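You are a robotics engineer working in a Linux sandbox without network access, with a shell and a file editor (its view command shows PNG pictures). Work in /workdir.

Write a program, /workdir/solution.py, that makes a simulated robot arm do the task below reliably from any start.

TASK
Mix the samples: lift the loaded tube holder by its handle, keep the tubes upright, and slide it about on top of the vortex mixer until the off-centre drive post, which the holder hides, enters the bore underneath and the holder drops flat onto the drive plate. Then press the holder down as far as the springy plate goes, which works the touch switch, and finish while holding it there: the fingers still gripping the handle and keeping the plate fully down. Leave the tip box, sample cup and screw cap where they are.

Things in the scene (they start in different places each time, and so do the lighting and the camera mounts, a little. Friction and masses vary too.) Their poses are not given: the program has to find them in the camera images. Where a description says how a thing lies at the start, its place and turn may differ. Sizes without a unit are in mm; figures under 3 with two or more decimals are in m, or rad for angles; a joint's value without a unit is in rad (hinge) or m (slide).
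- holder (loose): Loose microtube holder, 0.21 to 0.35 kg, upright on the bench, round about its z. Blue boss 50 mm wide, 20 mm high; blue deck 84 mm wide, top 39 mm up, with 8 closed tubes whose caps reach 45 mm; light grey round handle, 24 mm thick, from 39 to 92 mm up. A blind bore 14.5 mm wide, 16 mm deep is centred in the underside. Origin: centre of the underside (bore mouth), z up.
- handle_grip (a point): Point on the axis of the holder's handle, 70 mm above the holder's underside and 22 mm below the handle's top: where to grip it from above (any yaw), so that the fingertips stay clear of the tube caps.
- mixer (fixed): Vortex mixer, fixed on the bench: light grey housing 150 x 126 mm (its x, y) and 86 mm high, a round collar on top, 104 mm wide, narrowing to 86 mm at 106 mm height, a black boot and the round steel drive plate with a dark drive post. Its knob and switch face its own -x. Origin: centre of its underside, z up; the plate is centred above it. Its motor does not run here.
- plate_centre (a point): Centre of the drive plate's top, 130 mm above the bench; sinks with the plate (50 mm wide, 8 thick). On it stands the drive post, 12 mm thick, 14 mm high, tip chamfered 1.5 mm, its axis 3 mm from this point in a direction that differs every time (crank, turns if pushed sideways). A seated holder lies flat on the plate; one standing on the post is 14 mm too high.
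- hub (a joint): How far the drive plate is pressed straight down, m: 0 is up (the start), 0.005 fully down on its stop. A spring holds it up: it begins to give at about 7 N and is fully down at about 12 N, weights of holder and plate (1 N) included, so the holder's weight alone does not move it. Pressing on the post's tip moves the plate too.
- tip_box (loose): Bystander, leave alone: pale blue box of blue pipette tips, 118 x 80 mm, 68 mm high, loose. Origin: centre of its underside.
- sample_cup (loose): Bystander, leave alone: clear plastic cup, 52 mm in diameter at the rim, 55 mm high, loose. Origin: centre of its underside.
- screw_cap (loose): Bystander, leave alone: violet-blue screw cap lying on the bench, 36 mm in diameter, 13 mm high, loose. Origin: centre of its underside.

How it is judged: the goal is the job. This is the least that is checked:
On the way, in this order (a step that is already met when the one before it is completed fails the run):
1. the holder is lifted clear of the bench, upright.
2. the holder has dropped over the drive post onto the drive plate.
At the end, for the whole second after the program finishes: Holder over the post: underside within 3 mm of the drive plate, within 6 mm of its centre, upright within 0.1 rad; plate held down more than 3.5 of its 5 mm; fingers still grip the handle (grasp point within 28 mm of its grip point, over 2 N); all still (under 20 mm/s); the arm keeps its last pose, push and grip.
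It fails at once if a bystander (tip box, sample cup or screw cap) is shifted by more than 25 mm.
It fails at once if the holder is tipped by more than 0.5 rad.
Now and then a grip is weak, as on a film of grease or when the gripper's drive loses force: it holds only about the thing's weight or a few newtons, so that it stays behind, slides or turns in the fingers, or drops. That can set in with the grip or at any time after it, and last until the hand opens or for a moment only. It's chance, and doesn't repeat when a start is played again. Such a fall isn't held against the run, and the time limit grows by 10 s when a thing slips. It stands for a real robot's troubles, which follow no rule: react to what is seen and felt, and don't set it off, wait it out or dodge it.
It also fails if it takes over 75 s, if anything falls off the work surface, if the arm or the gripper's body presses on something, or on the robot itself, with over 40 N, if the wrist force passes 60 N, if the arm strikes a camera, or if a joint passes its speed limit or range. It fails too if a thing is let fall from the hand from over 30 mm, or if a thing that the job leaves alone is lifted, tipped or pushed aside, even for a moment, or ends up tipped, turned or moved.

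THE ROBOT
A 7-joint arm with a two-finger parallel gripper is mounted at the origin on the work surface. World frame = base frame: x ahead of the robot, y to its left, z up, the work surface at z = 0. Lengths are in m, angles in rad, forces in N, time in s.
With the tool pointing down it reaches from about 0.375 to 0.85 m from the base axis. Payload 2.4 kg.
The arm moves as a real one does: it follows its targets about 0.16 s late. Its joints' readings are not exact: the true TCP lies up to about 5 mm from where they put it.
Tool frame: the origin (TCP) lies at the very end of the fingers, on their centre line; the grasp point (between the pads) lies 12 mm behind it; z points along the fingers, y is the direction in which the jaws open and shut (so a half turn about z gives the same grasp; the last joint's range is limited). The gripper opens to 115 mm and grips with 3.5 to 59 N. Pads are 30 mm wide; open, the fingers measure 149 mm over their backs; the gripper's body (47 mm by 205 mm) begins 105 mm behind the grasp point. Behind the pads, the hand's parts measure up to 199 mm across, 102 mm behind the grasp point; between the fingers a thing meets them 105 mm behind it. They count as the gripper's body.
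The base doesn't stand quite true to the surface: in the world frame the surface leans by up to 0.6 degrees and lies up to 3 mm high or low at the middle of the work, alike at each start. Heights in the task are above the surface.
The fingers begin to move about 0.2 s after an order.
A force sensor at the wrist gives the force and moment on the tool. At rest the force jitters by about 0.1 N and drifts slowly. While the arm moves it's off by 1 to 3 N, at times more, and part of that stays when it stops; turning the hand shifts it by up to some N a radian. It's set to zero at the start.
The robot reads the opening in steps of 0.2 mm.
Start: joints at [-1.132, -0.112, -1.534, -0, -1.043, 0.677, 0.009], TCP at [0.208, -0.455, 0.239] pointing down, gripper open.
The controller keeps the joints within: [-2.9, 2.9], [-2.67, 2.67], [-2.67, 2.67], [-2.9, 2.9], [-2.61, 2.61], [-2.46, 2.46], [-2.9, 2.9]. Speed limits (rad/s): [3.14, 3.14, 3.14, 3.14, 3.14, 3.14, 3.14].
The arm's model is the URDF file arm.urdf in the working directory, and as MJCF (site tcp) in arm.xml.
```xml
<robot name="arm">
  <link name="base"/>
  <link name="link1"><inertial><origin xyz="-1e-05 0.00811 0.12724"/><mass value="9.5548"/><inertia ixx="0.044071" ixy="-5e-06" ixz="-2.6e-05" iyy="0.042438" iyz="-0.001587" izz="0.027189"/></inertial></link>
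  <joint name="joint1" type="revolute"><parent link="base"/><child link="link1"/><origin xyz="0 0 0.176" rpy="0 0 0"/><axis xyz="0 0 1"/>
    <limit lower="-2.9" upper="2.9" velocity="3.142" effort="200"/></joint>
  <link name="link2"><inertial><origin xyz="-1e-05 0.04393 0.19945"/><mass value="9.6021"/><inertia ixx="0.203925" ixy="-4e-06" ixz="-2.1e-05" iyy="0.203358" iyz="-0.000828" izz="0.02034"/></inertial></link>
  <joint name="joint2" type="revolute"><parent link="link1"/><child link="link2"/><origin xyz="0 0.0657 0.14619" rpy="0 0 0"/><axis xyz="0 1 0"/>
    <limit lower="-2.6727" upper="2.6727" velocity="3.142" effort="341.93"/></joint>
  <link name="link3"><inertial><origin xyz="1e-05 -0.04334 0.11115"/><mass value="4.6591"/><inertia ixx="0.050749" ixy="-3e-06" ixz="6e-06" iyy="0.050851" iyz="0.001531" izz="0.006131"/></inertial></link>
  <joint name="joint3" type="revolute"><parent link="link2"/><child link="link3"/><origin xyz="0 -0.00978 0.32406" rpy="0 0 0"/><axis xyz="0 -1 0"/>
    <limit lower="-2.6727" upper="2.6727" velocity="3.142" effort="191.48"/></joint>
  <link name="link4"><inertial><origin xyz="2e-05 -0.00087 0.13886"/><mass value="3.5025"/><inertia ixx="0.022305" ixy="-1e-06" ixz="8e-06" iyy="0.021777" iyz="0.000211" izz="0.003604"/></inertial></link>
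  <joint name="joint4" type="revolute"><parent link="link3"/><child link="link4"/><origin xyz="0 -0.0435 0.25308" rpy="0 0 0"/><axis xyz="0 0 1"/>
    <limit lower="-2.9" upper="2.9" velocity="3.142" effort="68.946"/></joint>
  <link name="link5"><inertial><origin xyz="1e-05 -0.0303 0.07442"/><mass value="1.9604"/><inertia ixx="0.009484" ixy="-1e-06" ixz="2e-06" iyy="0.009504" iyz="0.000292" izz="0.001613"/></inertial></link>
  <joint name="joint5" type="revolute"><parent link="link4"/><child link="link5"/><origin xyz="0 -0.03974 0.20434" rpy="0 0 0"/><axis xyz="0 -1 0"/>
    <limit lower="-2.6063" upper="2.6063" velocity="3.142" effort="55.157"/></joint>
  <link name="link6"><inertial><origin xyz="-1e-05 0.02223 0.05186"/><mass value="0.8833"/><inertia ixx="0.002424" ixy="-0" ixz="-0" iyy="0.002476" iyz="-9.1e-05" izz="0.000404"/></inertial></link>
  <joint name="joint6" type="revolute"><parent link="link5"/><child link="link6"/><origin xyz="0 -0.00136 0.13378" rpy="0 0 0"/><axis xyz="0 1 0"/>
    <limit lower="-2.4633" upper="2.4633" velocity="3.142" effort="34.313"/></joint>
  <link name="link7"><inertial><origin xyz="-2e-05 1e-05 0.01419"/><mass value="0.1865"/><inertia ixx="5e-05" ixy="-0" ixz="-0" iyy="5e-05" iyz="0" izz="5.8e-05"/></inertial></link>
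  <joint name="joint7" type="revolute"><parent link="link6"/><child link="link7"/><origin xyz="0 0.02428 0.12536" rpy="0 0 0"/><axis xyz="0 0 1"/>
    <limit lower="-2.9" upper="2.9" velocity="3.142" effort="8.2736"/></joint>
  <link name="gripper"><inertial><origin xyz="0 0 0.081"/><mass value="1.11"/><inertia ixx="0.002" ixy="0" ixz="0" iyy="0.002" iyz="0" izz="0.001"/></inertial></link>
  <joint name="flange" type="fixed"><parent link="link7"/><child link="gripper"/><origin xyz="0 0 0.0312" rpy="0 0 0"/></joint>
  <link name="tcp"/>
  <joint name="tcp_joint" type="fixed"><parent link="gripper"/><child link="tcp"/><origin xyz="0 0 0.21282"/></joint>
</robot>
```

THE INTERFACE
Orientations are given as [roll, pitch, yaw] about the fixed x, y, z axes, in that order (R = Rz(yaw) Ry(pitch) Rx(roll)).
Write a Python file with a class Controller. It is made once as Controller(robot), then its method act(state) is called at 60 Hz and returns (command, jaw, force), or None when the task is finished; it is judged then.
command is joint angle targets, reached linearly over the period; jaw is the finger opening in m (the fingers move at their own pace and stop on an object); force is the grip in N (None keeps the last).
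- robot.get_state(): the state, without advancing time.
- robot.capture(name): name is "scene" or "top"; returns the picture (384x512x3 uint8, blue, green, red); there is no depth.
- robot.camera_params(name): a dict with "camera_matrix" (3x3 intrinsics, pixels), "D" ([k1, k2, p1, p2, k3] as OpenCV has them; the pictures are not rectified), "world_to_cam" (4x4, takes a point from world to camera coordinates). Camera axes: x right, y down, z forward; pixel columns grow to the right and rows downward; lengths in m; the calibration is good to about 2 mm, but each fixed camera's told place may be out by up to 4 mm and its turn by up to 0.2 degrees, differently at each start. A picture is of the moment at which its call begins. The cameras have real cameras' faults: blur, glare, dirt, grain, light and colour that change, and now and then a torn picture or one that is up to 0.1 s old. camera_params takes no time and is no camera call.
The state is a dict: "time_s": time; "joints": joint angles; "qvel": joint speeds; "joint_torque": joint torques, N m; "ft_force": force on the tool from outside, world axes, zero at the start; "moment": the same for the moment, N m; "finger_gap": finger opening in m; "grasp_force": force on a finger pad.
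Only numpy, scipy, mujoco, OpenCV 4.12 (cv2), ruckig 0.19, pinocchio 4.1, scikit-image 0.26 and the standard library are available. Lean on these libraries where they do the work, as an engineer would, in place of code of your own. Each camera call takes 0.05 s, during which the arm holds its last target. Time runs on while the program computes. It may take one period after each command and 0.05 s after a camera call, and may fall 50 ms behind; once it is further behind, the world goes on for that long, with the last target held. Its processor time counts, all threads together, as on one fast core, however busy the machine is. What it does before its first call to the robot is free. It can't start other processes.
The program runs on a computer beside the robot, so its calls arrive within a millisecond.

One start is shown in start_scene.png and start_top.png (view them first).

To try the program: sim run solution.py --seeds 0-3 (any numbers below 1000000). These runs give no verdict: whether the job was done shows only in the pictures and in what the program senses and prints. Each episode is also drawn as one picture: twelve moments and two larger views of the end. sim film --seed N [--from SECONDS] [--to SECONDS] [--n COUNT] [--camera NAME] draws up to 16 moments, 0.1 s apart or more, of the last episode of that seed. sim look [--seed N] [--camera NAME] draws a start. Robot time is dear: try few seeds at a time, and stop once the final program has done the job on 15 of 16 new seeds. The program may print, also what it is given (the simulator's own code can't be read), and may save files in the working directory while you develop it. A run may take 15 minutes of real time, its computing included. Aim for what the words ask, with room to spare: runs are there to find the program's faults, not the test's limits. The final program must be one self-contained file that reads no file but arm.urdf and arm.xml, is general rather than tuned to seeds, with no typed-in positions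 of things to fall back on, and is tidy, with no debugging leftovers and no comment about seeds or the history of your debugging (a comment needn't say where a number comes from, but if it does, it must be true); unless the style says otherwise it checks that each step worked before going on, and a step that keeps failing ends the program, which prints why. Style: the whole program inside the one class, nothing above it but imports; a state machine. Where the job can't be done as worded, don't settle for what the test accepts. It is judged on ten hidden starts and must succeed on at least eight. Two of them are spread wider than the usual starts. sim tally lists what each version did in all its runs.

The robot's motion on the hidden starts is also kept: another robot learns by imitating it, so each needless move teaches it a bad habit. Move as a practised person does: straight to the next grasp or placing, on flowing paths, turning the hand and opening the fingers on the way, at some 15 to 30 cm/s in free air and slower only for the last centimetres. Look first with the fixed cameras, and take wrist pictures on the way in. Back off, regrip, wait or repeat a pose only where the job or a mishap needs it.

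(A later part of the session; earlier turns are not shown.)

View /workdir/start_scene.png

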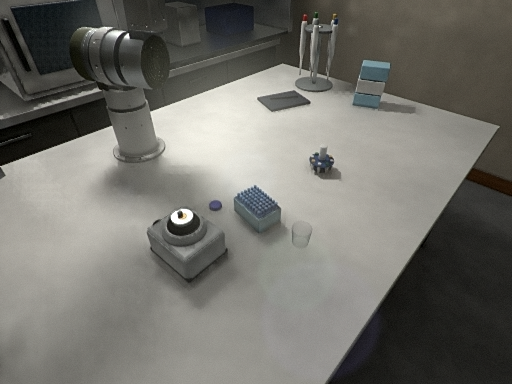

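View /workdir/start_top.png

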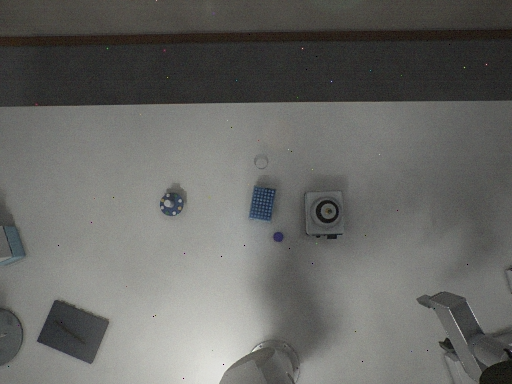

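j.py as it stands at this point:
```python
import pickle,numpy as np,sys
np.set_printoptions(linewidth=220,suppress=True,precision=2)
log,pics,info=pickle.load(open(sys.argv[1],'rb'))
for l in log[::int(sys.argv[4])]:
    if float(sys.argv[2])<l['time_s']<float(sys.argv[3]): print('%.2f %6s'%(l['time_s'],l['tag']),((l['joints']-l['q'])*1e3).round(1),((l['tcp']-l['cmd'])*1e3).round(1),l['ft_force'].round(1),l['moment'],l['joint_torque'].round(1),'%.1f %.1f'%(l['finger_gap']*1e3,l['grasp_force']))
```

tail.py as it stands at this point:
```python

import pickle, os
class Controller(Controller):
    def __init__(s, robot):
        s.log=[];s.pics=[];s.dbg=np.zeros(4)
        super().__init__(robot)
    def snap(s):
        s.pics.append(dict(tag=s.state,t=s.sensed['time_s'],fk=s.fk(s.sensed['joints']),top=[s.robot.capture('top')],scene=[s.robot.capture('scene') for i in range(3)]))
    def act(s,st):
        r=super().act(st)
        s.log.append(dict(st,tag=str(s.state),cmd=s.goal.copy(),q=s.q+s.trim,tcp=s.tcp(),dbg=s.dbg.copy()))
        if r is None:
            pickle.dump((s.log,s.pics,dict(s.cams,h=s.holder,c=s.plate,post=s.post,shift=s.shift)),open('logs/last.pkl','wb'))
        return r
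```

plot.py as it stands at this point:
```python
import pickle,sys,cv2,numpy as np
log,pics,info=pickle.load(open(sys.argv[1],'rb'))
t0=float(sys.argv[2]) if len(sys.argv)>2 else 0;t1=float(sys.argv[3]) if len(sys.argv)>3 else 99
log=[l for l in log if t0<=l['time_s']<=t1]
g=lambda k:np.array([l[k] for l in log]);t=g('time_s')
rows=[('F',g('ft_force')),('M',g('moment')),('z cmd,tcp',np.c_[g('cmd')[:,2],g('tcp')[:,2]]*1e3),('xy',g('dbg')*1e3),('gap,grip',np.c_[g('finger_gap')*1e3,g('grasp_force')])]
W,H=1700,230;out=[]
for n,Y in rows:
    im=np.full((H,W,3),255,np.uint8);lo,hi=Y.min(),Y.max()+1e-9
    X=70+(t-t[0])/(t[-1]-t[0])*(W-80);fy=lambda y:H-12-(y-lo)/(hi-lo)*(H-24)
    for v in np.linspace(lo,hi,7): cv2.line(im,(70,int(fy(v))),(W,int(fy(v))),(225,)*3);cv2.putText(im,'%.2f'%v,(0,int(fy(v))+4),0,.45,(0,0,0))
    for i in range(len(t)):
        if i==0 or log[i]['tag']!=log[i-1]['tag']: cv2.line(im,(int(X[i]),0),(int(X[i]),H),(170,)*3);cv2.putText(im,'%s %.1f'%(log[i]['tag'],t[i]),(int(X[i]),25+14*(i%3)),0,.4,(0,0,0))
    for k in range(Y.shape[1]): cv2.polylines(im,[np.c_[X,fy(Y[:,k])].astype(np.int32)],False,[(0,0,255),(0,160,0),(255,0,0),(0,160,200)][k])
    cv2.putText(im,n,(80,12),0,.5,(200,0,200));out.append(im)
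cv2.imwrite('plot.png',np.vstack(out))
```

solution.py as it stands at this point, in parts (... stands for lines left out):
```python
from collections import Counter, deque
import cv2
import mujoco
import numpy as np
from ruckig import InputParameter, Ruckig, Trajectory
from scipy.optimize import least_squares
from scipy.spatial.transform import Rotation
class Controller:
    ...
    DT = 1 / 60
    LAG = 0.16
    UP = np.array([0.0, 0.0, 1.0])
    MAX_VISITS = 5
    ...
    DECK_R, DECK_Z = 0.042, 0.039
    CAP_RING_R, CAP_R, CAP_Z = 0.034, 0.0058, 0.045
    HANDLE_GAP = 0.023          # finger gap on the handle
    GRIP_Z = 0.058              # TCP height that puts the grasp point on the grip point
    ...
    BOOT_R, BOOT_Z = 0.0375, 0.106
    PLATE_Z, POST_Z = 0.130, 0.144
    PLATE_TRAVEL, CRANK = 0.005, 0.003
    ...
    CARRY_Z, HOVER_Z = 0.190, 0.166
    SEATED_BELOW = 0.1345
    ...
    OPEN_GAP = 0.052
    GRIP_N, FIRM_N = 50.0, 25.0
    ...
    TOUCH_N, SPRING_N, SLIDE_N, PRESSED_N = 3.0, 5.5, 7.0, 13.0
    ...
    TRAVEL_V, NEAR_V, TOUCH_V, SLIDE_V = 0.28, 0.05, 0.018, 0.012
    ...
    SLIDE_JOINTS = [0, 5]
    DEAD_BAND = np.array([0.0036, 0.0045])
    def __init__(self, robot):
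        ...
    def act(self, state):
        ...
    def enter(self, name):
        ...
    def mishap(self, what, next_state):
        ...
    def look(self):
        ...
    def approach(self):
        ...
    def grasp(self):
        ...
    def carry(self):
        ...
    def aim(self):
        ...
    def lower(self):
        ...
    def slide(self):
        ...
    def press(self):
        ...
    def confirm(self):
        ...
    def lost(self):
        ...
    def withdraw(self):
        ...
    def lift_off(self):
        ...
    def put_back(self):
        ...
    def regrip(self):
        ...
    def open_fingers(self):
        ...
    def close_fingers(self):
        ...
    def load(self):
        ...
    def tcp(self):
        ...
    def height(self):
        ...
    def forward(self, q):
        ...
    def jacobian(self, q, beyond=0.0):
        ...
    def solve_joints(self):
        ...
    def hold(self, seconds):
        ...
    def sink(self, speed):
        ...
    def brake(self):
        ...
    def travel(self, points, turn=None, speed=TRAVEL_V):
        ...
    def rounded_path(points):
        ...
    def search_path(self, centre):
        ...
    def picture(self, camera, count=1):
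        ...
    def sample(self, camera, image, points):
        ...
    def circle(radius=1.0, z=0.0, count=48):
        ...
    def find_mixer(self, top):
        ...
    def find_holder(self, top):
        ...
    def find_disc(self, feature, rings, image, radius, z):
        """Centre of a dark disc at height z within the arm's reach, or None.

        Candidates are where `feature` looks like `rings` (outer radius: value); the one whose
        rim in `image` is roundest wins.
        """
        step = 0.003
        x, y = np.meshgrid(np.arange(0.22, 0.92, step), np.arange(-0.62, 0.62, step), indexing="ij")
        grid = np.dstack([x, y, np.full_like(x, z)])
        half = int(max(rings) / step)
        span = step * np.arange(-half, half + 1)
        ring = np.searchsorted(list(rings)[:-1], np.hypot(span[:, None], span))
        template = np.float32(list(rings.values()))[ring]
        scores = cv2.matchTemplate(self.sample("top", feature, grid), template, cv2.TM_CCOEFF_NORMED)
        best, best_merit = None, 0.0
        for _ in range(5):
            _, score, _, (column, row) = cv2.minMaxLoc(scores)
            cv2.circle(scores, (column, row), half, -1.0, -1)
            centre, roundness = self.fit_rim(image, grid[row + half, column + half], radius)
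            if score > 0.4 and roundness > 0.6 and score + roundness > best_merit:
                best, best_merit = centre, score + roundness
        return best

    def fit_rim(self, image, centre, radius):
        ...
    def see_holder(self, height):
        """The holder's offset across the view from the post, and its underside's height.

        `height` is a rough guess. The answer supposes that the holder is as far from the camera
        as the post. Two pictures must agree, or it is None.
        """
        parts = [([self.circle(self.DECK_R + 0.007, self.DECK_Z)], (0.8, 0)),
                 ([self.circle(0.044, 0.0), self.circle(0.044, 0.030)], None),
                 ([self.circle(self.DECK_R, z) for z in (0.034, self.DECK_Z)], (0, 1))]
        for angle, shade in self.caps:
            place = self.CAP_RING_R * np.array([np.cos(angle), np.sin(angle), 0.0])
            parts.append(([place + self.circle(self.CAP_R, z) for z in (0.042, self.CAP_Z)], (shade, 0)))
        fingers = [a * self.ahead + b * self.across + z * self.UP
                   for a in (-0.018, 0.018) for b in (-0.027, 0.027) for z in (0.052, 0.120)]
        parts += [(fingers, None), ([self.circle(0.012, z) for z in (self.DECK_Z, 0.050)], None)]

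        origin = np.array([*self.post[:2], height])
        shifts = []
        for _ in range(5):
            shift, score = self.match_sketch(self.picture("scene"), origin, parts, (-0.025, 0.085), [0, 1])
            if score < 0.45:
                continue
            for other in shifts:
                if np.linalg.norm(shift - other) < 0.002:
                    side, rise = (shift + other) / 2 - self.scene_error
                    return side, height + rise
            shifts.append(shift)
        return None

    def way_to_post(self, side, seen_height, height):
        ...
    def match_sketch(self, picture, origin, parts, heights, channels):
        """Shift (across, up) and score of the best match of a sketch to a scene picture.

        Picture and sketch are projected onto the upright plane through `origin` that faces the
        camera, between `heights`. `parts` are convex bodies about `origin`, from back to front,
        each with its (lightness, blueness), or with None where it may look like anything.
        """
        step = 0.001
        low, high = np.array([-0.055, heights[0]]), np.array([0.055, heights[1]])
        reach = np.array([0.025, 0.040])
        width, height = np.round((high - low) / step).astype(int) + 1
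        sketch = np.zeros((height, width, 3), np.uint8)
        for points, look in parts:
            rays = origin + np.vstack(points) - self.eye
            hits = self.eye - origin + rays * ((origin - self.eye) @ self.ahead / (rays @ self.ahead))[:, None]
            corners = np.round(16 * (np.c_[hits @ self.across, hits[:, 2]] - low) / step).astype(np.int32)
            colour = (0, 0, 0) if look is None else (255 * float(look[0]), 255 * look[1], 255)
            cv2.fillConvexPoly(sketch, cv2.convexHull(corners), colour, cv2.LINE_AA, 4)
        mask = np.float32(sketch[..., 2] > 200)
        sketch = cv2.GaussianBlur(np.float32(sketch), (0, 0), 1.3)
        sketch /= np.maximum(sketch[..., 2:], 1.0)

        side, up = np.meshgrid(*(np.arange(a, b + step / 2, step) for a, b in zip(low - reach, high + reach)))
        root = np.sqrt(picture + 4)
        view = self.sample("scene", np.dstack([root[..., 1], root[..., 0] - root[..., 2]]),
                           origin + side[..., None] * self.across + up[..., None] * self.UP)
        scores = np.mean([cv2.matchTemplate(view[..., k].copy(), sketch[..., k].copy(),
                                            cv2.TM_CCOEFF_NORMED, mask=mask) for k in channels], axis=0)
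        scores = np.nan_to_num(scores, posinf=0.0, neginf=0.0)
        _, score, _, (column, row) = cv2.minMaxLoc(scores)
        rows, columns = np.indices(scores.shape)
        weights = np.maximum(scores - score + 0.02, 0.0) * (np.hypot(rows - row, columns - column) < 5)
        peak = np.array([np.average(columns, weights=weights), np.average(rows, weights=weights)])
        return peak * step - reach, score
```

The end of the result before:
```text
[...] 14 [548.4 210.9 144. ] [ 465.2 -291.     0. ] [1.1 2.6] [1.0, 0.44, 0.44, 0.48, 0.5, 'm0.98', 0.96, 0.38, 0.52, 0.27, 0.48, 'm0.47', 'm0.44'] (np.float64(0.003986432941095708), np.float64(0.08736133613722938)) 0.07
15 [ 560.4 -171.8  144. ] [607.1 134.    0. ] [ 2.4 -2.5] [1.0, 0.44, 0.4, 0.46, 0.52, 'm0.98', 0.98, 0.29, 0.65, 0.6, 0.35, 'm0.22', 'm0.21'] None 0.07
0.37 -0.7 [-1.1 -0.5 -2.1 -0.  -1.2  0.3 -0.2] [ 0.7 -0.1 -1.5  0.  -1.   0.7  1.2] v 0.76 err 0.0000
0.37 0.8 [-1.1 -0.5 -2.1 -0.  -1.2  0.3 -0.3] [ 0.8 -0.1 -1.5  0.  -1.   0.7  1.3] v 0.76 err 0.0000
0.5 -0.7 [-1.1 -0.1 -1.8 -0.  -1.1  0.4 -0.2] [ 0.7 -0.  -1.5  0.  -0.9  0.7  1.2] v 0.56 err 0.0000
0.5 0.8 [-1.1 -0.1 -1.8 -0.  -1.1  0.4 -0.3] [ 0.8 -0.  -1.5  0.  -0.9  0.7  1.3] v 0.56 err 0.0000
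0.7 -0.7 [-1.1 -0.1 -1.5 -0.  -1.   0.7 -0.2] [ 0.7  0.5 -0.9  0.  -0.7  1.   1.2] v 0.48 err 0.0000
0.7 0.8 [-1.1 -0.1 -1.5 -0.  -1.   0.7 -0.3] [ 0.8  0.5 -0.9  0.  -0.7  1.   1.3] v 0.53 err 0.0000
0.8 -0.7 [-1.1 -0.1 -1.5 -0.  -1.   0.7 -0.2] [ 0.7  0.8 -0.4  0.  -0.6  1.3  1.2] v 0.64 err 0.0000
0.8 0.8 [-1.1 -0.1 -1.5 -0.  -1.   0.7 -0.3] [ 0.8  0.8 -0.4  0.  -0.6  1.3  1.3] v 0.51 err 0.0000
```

```bash
cd /workdir; python3 - <<'E'
s=open('solution.py').read()
s=s.replace("roundness > 0.6 and","roundness > 0.7 and").replace("if score < 0.45:","if score < 0.5:")
s=s.replace("""        _, score, _, (column, row) = cv2.minMaxLoc(scores)
        rows, columns = np.indices(scores.shape)
""","""        _, score, _, (column, row) = cv2.minMaxLoc(scores)
        rows, columns = np.indices(scores.shape)
""").replace("""        return peak * step - reach, score
""","""        shift = peak * step - reach
        return shift, score if np.all(np.abs(shift) < reach - 0.003) else 0.0
""")
s=s.replace("reach = np.array([0.025, 0.040])","reach = np.array([0.028, 0.038])")
open('solution.py','w').write(s)
E
cat > tail.py <<'E'

import pickle, os, time
class Controller(Controller):
    def __init__(s, robot):
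        s.log=[];s.pics=[];s.sc=[]
        super().__init__(robot)
    def picture(s,n,c=1):
        p=super().picture(n,c);s.pics.append((s.sensed['time_s'],s.state,n,p.astype(np.uint8)));return p
    def match_sketch(s,*a):
        r=super().match_sketch(*a);s.sc.append(round(float(r[1]),2));return r
    def see_holder(s,h):
        s.sc=[];r=super().see_holder(h)
        print('   see %s t=%.1f'%(s.state,s.sensed['time_s']),None if r is None else np.round(np.array(r)*1e3,1),s.sc,'kin %.1f'%((s.tcp()[2]-.058)*1e3),'' if s.hanging_force is None else s.load().round(1));return r
    def act(s,st):
        r=super().act(st)
        s.log.append(dict(st,tag=str(s.state),cmd=s.goal.copy(),q=s.q+s.trim,tcp=s.tcp(),dbg=np.zeros(1)))
        if r is None:
            L=s.log;print('   ',' '.join('%s@%.1f'%(l['tag'],l['time_s']) for i,l in enumerate(L) if i==0 or l['tag']!=L[i-1]['tag']))
            pickle.dump((s.log,s.pics,dict(s.cameras,h=s.holder,post=s.post)),open('logs/last.pkl','wb'))
        return r
E
sed -i "s/('xy',g('dbg')\*1e3)/('xy',np.clip(g('tcp')[:,:2]-g('tcp')[-1,:2],-.015,.015)*1e3)/" plot.py
cat > go.sh <<'E'
#!/bin/bash
for s in "$@"; do rm -f logs/last.pkl; sim run dev.py --seeds $s | grep -v -e '^1 run' -e printed: | sed 's/peaks (.*limit)//'; cp logs/last.pkl logs/c$s.pkl; done
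E
chmod +x go.sh; cat solution.py tail.py > dev.py; ./go.sh 2 3 4 6 8 10
```

```text
seed 2: ran (12.87 s)
  : {'wrist_N': 20.83, 'joint_speed': 0.16}
       see aim t=8.2 [ -0.5 164.8] [0.64, 0.62] kin 168.2 
       see slide t=9.6 [  0.5 137.2] [0.64, 0.64] kin 141.3 [-0.8  0.1  6.7]
       see confirm t=11.4 [ -1.6 124.5] [0.63, 0.64] kin 123.5 [-2.5  2.  23.6]
    Done: the holder is seated and held down with 24 N.
        look@0.0 approach@0.2 grasp@4.5 carry@5.0 aim@8.0 lower@8.3 slide@9.4 press@10.1 confirm@11.2 None@11.6
seed 2 drawn, picture: /workdir/pics/film_28_2.png
seed 3: ran (11.1 s)
  : {'wrist_N': 22.03, 'joint_speed': 0.18}
       see aim t=6.1 [ -1.3 165.6] [0.69, 0.7] kin 168.4 
       see slide t=7.3 [-1.000e-01  1.417e+02] [0.71, 0.71] kin 143.9 [-1.  -0.6  7. ]
       see confirm t=9.7 [ -2.1 124.4] [0.7, 0.71] kin 126.6 [-0.7 -7.6 23. ]
    Done: the holder is seated and held down with 23 N.
        look@0.0 approach@0.2 grasp@2.9 carry@3.4 aim@5.9 lower@6.2 slide@7.1 press@8.3 confirm@9.4 None@9.8
seed 3 drawn, picture: /workdir/pics/film_29_3.png
seed 4: ran (11.48 s)
  : {'wrist_N': 19.03, 'joint_speed': 0.17}
       see aim t=7.6 [ -1.3 167.2] [0.81, 0.81] kin 167.5 
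       see confirm t=10.1 [  0.7 122.6] [0.82, 0.82] kin 123.6 [-3.7  1.4 21.5]
    Done: the holder is seated and held down with 22 N.
        look@0.0 approach@0.2 grasp@4.2 carry@4.7 aim@7.4 lower@7.7 press@9.4 confirm@9.8 None@10.2
seed 4 drawn, picture: /workdir/pics/film_30_4.png
seed 6: ran (11.33 s)
  : {'wrist_N': 21.25, 'joint_speed': 0.17}
       see aim t=7.3 [ -0.4 166.5] [0.75, 0.74] kin 168.3 
       see confirm t=9.9 [  0.4 122.5] [0.7, 0.7] kin 123.9 [-7.7  3.1 21.6]
    Done: the holder is seated and held down with 22 N.
        look@0.0 approach@0.2 grasp@4.0 carry@4.6 aim@7.1 lower@7.4 slide@8.4 press@8.6 confirm@9.7 None@10.0
seed 6 drawn, picture: /workdir/pics/film_31_6.png
seed 8: ran (11.1 s)
  : {'wrist_N': 20.45, 'joint_speed': 0.18}
       see aim t=7.2 [ -0.6 166.1] [0.75, 0.76] kin 167.4 
       see confirm t=9.7 [  0.6 122. ] [0.73, 0.74] kin 123.8 [-4.6  2.1 22.2]
    Done: the holder is seated and held down with 22 N.
        look@0.0 approach@0.2 grasp@4.0 carry@4.6 aim@7.0 lower@7.3 press@9.1 confirm@9.4 None@9.8
seed 8 drawn, picture: /workdir/pics/film_32_8.png
seed 10: ran (10.95 s)
  : {'wrist_N': 20.13, 'joint_speed': 0.18}
       see aim t=7.1 [ -1.2 167.8] [0.74, 0.74] kin 167.6 
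       see confirm t=9.5 [-1.000e-01  1.236e+02] [0.73, 0.73] kin 123.9 [-4.5  3.8 21.4]
    Done: the holder is seated and held down with 21 N.
        look@0.0 approach@0.2 grasp@3.8 carry@4.3 aim@6.9 lower@7.2 press@8.9 confirm@9.3 None@9.7
seed 10 drawn, picture: /workdir/pics/film_33_10.png
```

View /workdir/pics/film_29_3.png

```bash
cd /workdir; python3 plot.py logs/c3.pkl
```

View /workdir/plot.png

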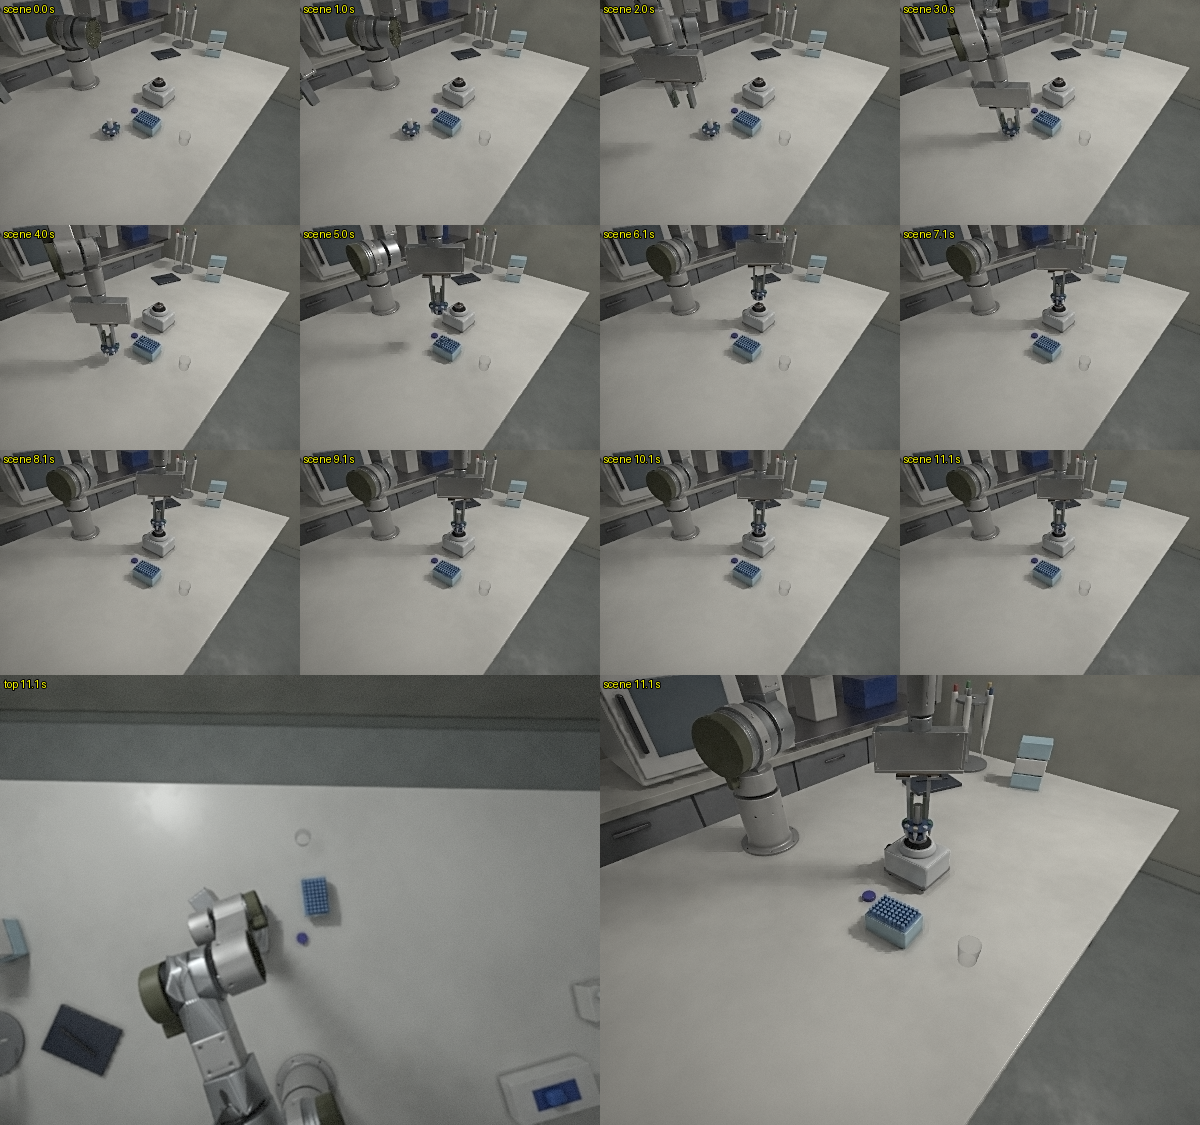

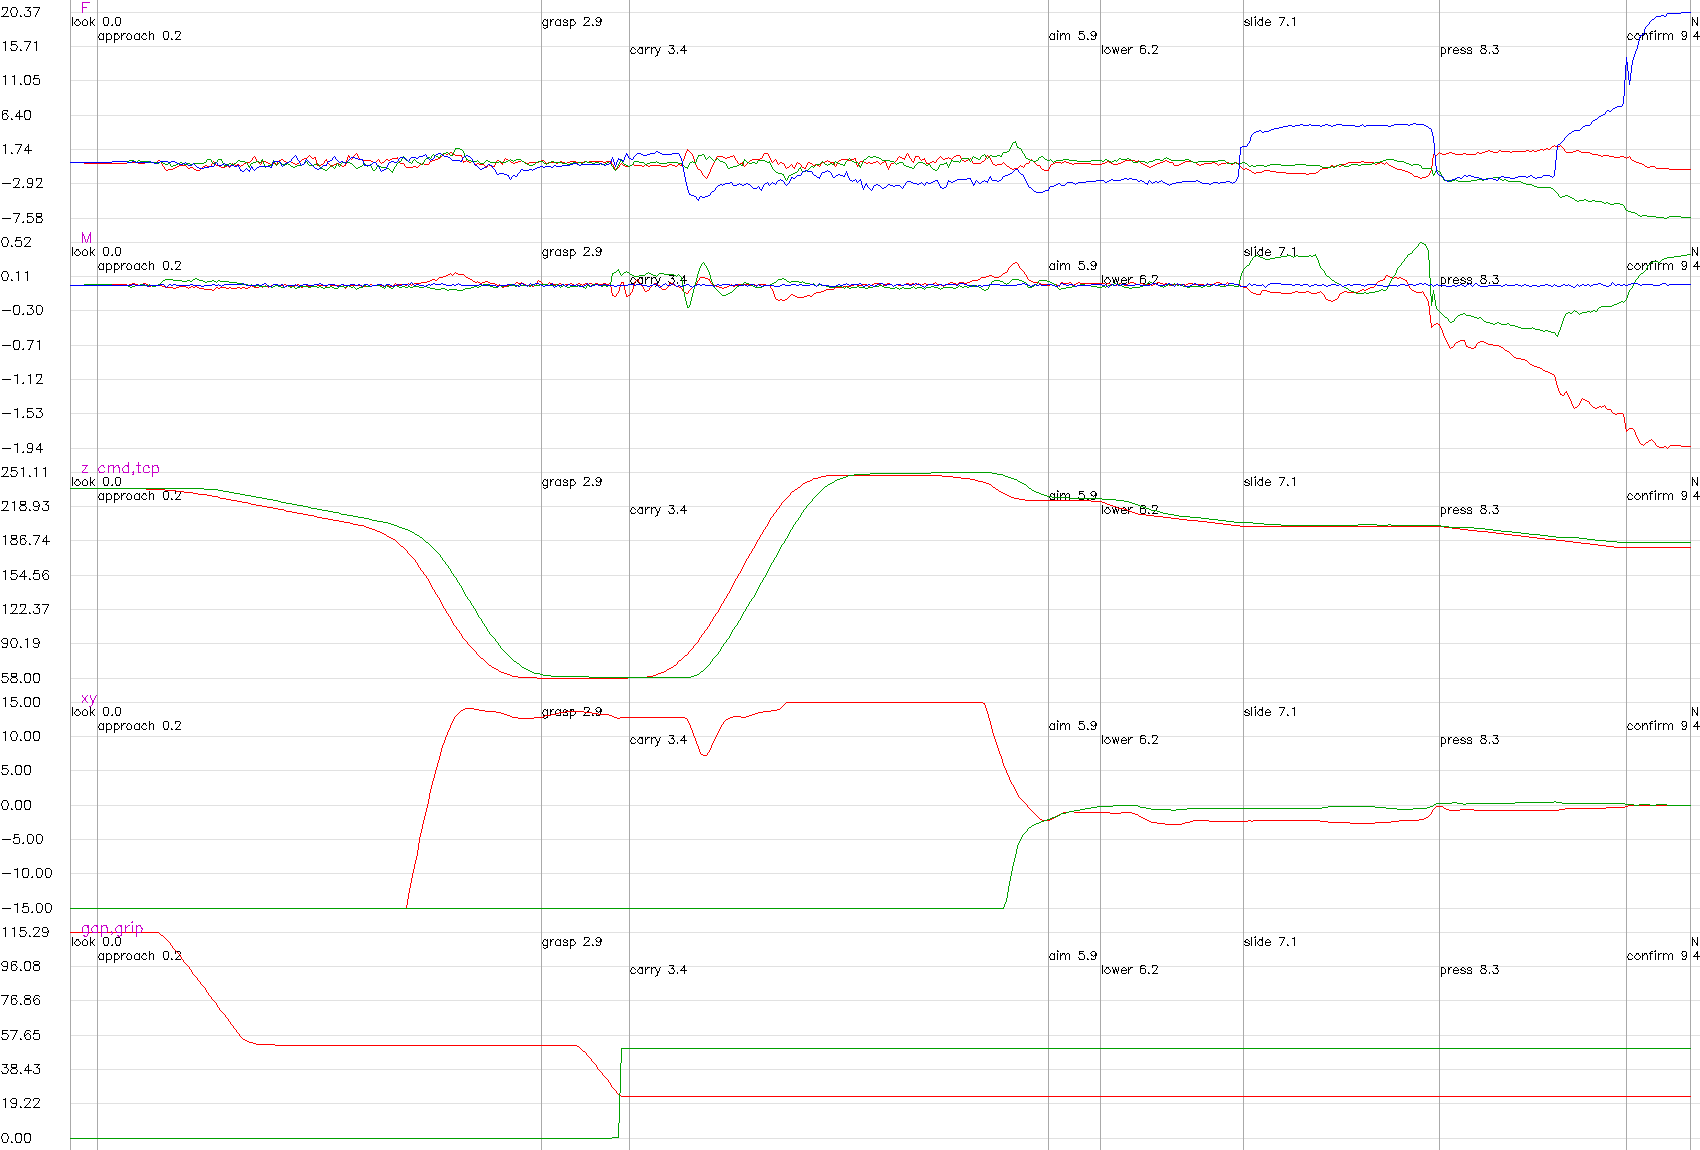

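```bash
cd /workdir; cat > inj.py <<'E'

class Controller(Controller):
    t0=None;over=False;biased=False
    def act(s,st):
        kind,state,delay,dur,bias=CFG
        t=st['time_s']
        if s.t0 is None and s.state==state: s.t0=t+delay
        on=s.t0 is not None and s.t0<=t<s.t0+dur and not s.over
        if on and s.jaw>0: s.over=True;on=False
        if kind in('grease','loose') and s.t0 is not None and t>=s.t0 and t<s.t0+dur+.4 and not s.over and st['finger_gap']>.02: st=dict(st,grasp_force=50.)
        if s.state=='carry' and not s.biased: s.biased=True
        r=super().act(st)
        if r is None or not on: return r
        return (r[0],.0245,r[2]) if kind=='loose' else (r[0],r[1],3.5)
    def grasp(s):
        if not s.biased: s.target+=CFG[4]*s.ahead[:2]
        return (yield from super().grasp())
E
cat > inj.sh <<'E'
#!/bin/bash
echo "=== $2"; (cat solution.py tail.py; echo "CFG=$2"; cat inj.py) > dev.py; ./go.sh $1
E
chmod +x inj.sh
./inj.sh 4 "('grease','aim',0,99,0)"; ./inj.sh 5 "('grease','aim',0,99,.006)"; ./inj.sh 7 "('loose','carry',0,.7,0)"; ./inj.sh 8 "('weak','carry',0.3,99,0)"
```

```text
=== ('grease','aim',0,99,0)
seed 4: ran (14.12 s)
  : {'wrist_N': 18.47, 'joint_speed': 0.17}
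       see aim t=7.6 [ -1.3 167.1] [0.81, 0.81] kin 167.5 
    9.9 s, press: the hand sinks further than the plate can
       see confirm t=10.2 [  0.8 124.3] [0.81, 0.81] kin 118.8 [-0.6  0.1  9.5]
    10.3 s, confirm: the handle has moved in the fingers
       see confirm t=12.7 [  0.9 123.9] [0.82, 0.83] kin 124.4 [-3.3  1.4 21. ]
    Done: the holder is seated and held down with 21 N.
        look@0.0 approach@0.2 grasp@4.2 carry@4.7 aim@7.4 lower@7.7 press@9.4 confirm@9.9 regrip@10.3 press@11.7 confirm@12.4 None@12.8
seed 4 drawn, picture: /workdir/pics/film_34_4.png
=== ('grease','aim',0,99,.006)
seed 5: ran (15.1 s)
  : {'wrist_N': 20.23, 'joint_speed': 0.15}
       see aim t=7.0 [ -0.8 169.1] [0.65, 0.64] kin 168.4 
       see slide t=8.0 [-1.000e-01  1.456e+02] [0.64, 0.67] kin 144.5 [-1.   0.2  7.2]
    11.1 s, press: the hand sinks further than the plate can
       see confirm t=11.4 [ -0.8 126. ] [0.62, 0.63] kin 121.6 [0.2 0.5 9.8]
    11.5 s, confirm: the handle has moved in the fingers
       see confirm t=13.7 [ -0.6 124.9] [0.66, 0.65] kin 124.7 [-2.2 -0.5 23.2]
    Done: the holder is seated and held down with 23 N.
        look@0.0 approach@0.2 grasp@3.2 carry@3.8 aim@6.8 lower@7.1 slide@7.8 press@9.8 confirm@11.1 regrip@11.5 press@12.8 confirm@13.4 None@13.8
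seed 5 drawn, picture: /workdir/pics/film_35_5.png
=== ('loose','carry',0,.7,0)
seed 7: ran (23.18 s)
  : {'wrist_N': 21.55, 'joint_speed': 0.17}
    4.8 s, carry: the grip went weak
    4.8 s, carry: the holder slid out of the fingers
    10.1 s, carry: the grip went weak
       see aim t=19.4 [  0.4 164.5] [0.65, 0.65] kin 167.3 
       see confirm t=21.8 [ -0.2 124.3] [0.66, 0.66] kin 126.4 [-3.3 -2.3 24. ]
    Done: the holder is seated and held down with 24 N.
        look@0.0 approach@0.2 grasp@3.3 carry@3.8 lost@4.8 withdraw@5.1 look@7.0 approach@7.1 grasp@9.2 carry@9.7 put_back@10.3 withdraw@11.8 look@14.3 approach@14.4 grasp@16.3 carry@16.8 aim@19.2 lower@19.5 press@21.1 confirm@21.5 None@21.9
seed 7 drawn, picture: /workdir/pics/film_36_7.png
=== ('weak','carry',0.3,99,0)
seed 8: ran (18.45 s)
  : {'wrist_N': 20.11, 'joint_speed': 0.18}
    4.9 s, carry: the grip went weak
       see aim t=14.6 [ -0.8 166.5] [0.76, 0.76] kin 167.3 
       see confirm t=17.0 [  0.6 122.1] [0.76, 0.76] kin 123.8 [-3.9  1.6 22.1]
    Done: the holder is seated and held down with 22 N.
        look@0.0 approach@0.2 grasp@4.0 carry@4.6 put_back@5.1 withdraw@6.9 look@9.4 approach@9.6 grasp@11.4 carry@11.9 aim@14.4 lower@14.7 press@16.4 confirm@16.8 None@17.1
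seed 8 drawn, picture: /workdir/pics/film_37_8.png
```

```bash
cd /workdir; python3 plot.py logs/c7.pkl 3 15; python3 j.py logs/c7.pkl 9.5 12.5 4 | cut -c1-14,60-; sim film --seed 7 --from 3.5 --to 15 --n 16
```

View /workdir/plot.png

```text
9.52  grasp [-  0.7] [-0.4  0.   0.1] [0.01 0.02 0.  ] [ -5.8 -29.4  29.2  -0.8   4.   -1.4  -0.3] 40.4 0.0
9.58  grasp [-  0.5] [-0.2  0.3 -0.1] [ 0.01 -0.01 -0.02] [ -5.7 -29.5  29.2  -0.9   3.9  -1.4  -0.3] 32.6 0.0
9.65  grasp [-  0.3] [-1.2 -0.3  0.9] [-0.11  0.18 -0.01] [ -5.6 -29.5  29.2  -0.9   3.9  -1.4  -0.3] 24.3 0.4
9.72  carry [-  0.3] [-0.8 -0.2  1.1] [-0.05  0.1  -0.  ] [ -5.5 -29.2  29.   -0.9   3.9  -1.4  -0.3] 23.1 50.0
9.78  carry [-  0. ] [-0.8  0.1  1.2] [ 0.01  0.08 -0.01] [ -5.4 -28.9  28.8  -0.9   3.9  -1.5  -0.3] 23.1 50.0
9.85  carry [- -1.4] [-0.7 -0.2  1.3] [-0.05  0.11 -0.02] [ -5.2 -29.5  29.1  -0.9   3.9  -1.4  -0.3] 23.1 50.0
9.92  carry [- -4.8] [-0.7  0.1  1.5] [-0.    0.09  0.  ] [ -5.1 -35.   31.5  -0.9   3.4  -1.1  -0.3] 23.1 50.0
9.98  carry [ 0.   -0.1 -10.8] [-0.7 -0.2  1.3] [-0.02  0.1   0.  ] [ -5.  -50.   38.8  -0.9   1.9   0.1  -0.3] 23.1 50.0
10.05  carry [ 0.   -0.1 -19.3] [ 0.7 -0.3 -1.2] [-0.09 -0.09  0.  ] [ -4.9 -69.2  50.7  -0.9  -0.5   1.8  -0.3] 23.4 23.6
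10.12  carry [-2.8   0.4 -24.7] [ 0.2  0.2 -4. ] [ 0.02 -0.07  0.01] [ -4.7 -76.4  56.   -1.   -0.    1.8  -0.3] 23.6 20.5
10.18  carry [-4.9   0.6 -22. ] [-2.3  0.2 -4.3] [0.04 0.25 0.  ] [ -4.6 -68.9  54.2  -1.1   1.3   0.9  -0.3] 23.1 50.0
10.25  carry [-1.7   0.2 -13.8] [-0.2  0.6 -2.7] [ 0.03 -0.    0.02] [ -4.5 -59.3  48.3  -1.2   0.4   1.3  -0.3] 23.1 50.0
10.32 put_back0.3 -5.3] [ 0.7  0.2 -1.8] [-0.01 -0.16  0.02] [ -4.5 -52.6  43.6  -1.2  -0.2   1.6  -0.3] 23.1 50.0
10.38 put_back0.3 -0.4] [ 0.2 -0.1 -1.5] [ 0.02 -0.08 -0.02] [ -4.4 -52.8  44.2  -1.2   0.    1.5  -0.3] 23.1 50.0
10.45 put_back0.   1.9] [-0.1  0.4 -2.4] [0.03 0.03 0.01] [ -4.3 -57.2  47.2  -1.2   0.5   1.2  -0.3] 23.1 50.0
10.52 put_back0.1  3.7] [-0.5  0.5 -3.5] [ 0.04  0.09 -0.  ] [ -4.3 -51.4  43.3  -1.3   0.9   1.   -0.3] 23.1 50.0
10.58 put_back  6. ] [-0.1  0.5 -2.8] [ 0.03  0.   -0.  ] [ -4.1 -40.9  36.9  -1.3   2.   -0.   -0.3] 23.1 50.0
10.65 put_back0.   7.2] [ 0.4  0.3 -2.4] [ 0.02 -0.07  0.01] [ -4.1 -28.9  28.9  -1.4   3.6  -1.4  -0.3] 23.1 50.0
10.72 put_back0.   6.4] [-0.7  0.3 -2.4] [ 0.01  0.06 -0.01] [ -4.  -26.9  29.9  -1.4   4.6  -1.5  -0.3] 23.1 50.0
10.78 put_back  4.5] [ 0.1  0.1 -2.8] [ 0.03 -0.04 -0.  ] [ -3.9 -29.6  31.1  -1.5   4.1  -1.2  -0.3] 23.1 50.0
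10.85 put_back  2.8] [-0.2  0.5 -2.9] [0.03 0.02 0.  ] [ -3.8 -31.4  32.   -1.5   4.3  -1.4  -0.3] 23.1 50.0
10.92 put_back0.1  2.6] [-0.1  0.5 -3.1] [ 0.04  0.01 -0.01] [ -3.7 -31.1  31.8  -1.6   4.4  -1.4  -0.3] 23.1 50.0
10.98 put_back0.   3.8] [ 0.1  0.5 -2.8] [ 0.02 -0.01 -0.01] [ -3.6 -29.5  30.8  -1.6   4.3  -1.4  -0.3] 23.1 50.0
11.05 put_back0.   4.9] [ 0.2  0.6 -2.5] [ 0.04 -0.02 -0.01] [ -3.5 -27.9  29.7  -1.7   4.2  -1.4  -0.3] 23.1 50.0
11.12 put_back0.   5.1] [ 0.2  0.5 -3.1] [ 0.01 -0.03 -0.01] [ -3.5 -28.6  30.   -1.7   4.1  -1.3  -0.3] 23.1 50.0
11.18 put_back  4.8] [-0.3  0.2 -2.8] [0.02 0.01 0.  ] [ -3.4 -29.9  30.8  -1.8   4.3  -1.4  -0.3] 23.1 50.0
11.25 put_back0.1  4.4] [-0.5  0.2 -2.9] [ 0.03  0.02 -0.02] [ -3.3 -30.5  31.2  -1.8   4.3  -1.4  -0.3] 23.1 50.0
11.32 put_back0.1  4.3] [ 0.1 -0.1 -2.9] [ 0.02  0.   -0.01] [ -3.2 -30.4  31.   -1.9   4.2  -1.4  -0.3] 23.1 50.0
11.38 put_back0.   4.4] [ 0.2 -0.1 -3.1] [ 0.02 -0.02 -0.  ] [ -3.1 -30.2  30.7  -1.9   4.2  -1.4  -0.3] 23.1 50.0
11.45 put_back0.   4.4] [ 0.1 -0.1 -2.9] [ 0.01 -0.02  0.  ] [ -3.  -30.2  30.7  -2.    4.2  -1.4  -0.3] 23.1 50.0
11.52 put_back0.   4.4] [ 0.1  0.1 -3.1] [0.01 0.   0.  ] [ -2.9 -30.3  30.7  -2.    4.2  -1.4  -0.3] 23.1 50.0
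11.58 put_back0.   4.4] [ 0.1 -0.2 -3. ] [ 0.01  0.   -0.  ] [ -2.8 -30.4  30.7  -2.1   4.2  -1.4  -0.3] 23.1 50.0
11.65 put_back0.   4.4] [ 0.1  0.2 -2.9] [ 0.02  0.   -0.  ] [ -2.7 -30.4  30.6  -2.1   4.2  -1.4  -0.3] 23.1 50.0
11.72 put_back0.   4.4] [-0.  -0.2 -2.6] [ 0.01 -0.    0.  ] [ -2.6 -30.5  30.6  -2.2   4.2  -1.4  -0.3] 23.1 50.0
11.78 withdraw0.2  4.2] [-0.4 -0.3  2.1] [-0.06  0.3  -0.02] [ -2.6 -29.5  28.7  -2.2   4.   -1.6  -0.3] 23.1 50.0
11.85 withdraw0.2  4.1] [-1.9  0.4 12.4] [-0.06  0.8  -0.02] [ -2.4 -24.9  25.1  -2.2   4.4  -2.4  -0.3] 23.1 50.0
11.92 withdraw0.1  4.1] [-2.8  1.2 15.8] [ 0.1   0.97 -0.01] [ -2.4 -22.6  23.5  -2.2   4.7  -2.7  -0.3] 23.1 50.0
11.98 withdraw0.2  4. ] [-3.3  0.6 10.2] [0.02 0.71 0.03] [ -2.4 -21.7  23.2  -2.2   4.9  -2.8  -0.3] 23.6 6.3
12.05 withdraw0.2  1.4] [ 0.8  0.4 -0.7] [ 0.01 -0.11  0.01] [ -2.4 -30.9  29.4  -2.2   3.2  -0.8  -0.3] 29.1 0.0
12.12 withdraw0.   0. ] [-1.4  0.3 -0.3] [ 0.01  0.17 -0.  ] [ -2.3 -31.9  31.8  -2.3   3.5  -1.   -0.3] 36.6 0.0
12.18 withdraw0.1 -0.1] [0.5 0.  0.1] [ 0.01 -0.02  0.01] [ -2.2 -30.2  29.9  -2.3   3.3  -0.9  -0.3] 44.7 0.0
12.25 withdraw0.1 -1.5] [0.2 0.  0.2] [ 0.01  0.   -0.  ] [ -2.1 -31.   30.3  -2.3   3.1  -0.8  -0.3] 50.1 0.0
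12.32 withdraw0.  -5.1] [-0.3  0.1 -0.3] [0.01 0.05 0.  ] [ -2.  -36.7  32.9  -2.4   2.4  -0.3  -0.3] 51.6 0.0
12.38 withdraw[  0.9  -0.1 -10.9] [0.3 0.1 0.2] [ 0.02 -0.05 -0.  ] [ -1.9 -51.9  40.5  -2.4   0.7   1.   -0.3] 52.0 0.0
12.45 withdraw[  0.    0.  -19.5] [ 0.8 -0.3 -0.2] [ 0.   -0.11 -0.01] [ -1.8 -69.3  50.8  -2.5  -0.6   1.9  -0.3] 52.0 0.0
picture: /workdir/pics/part_0_7.png
```

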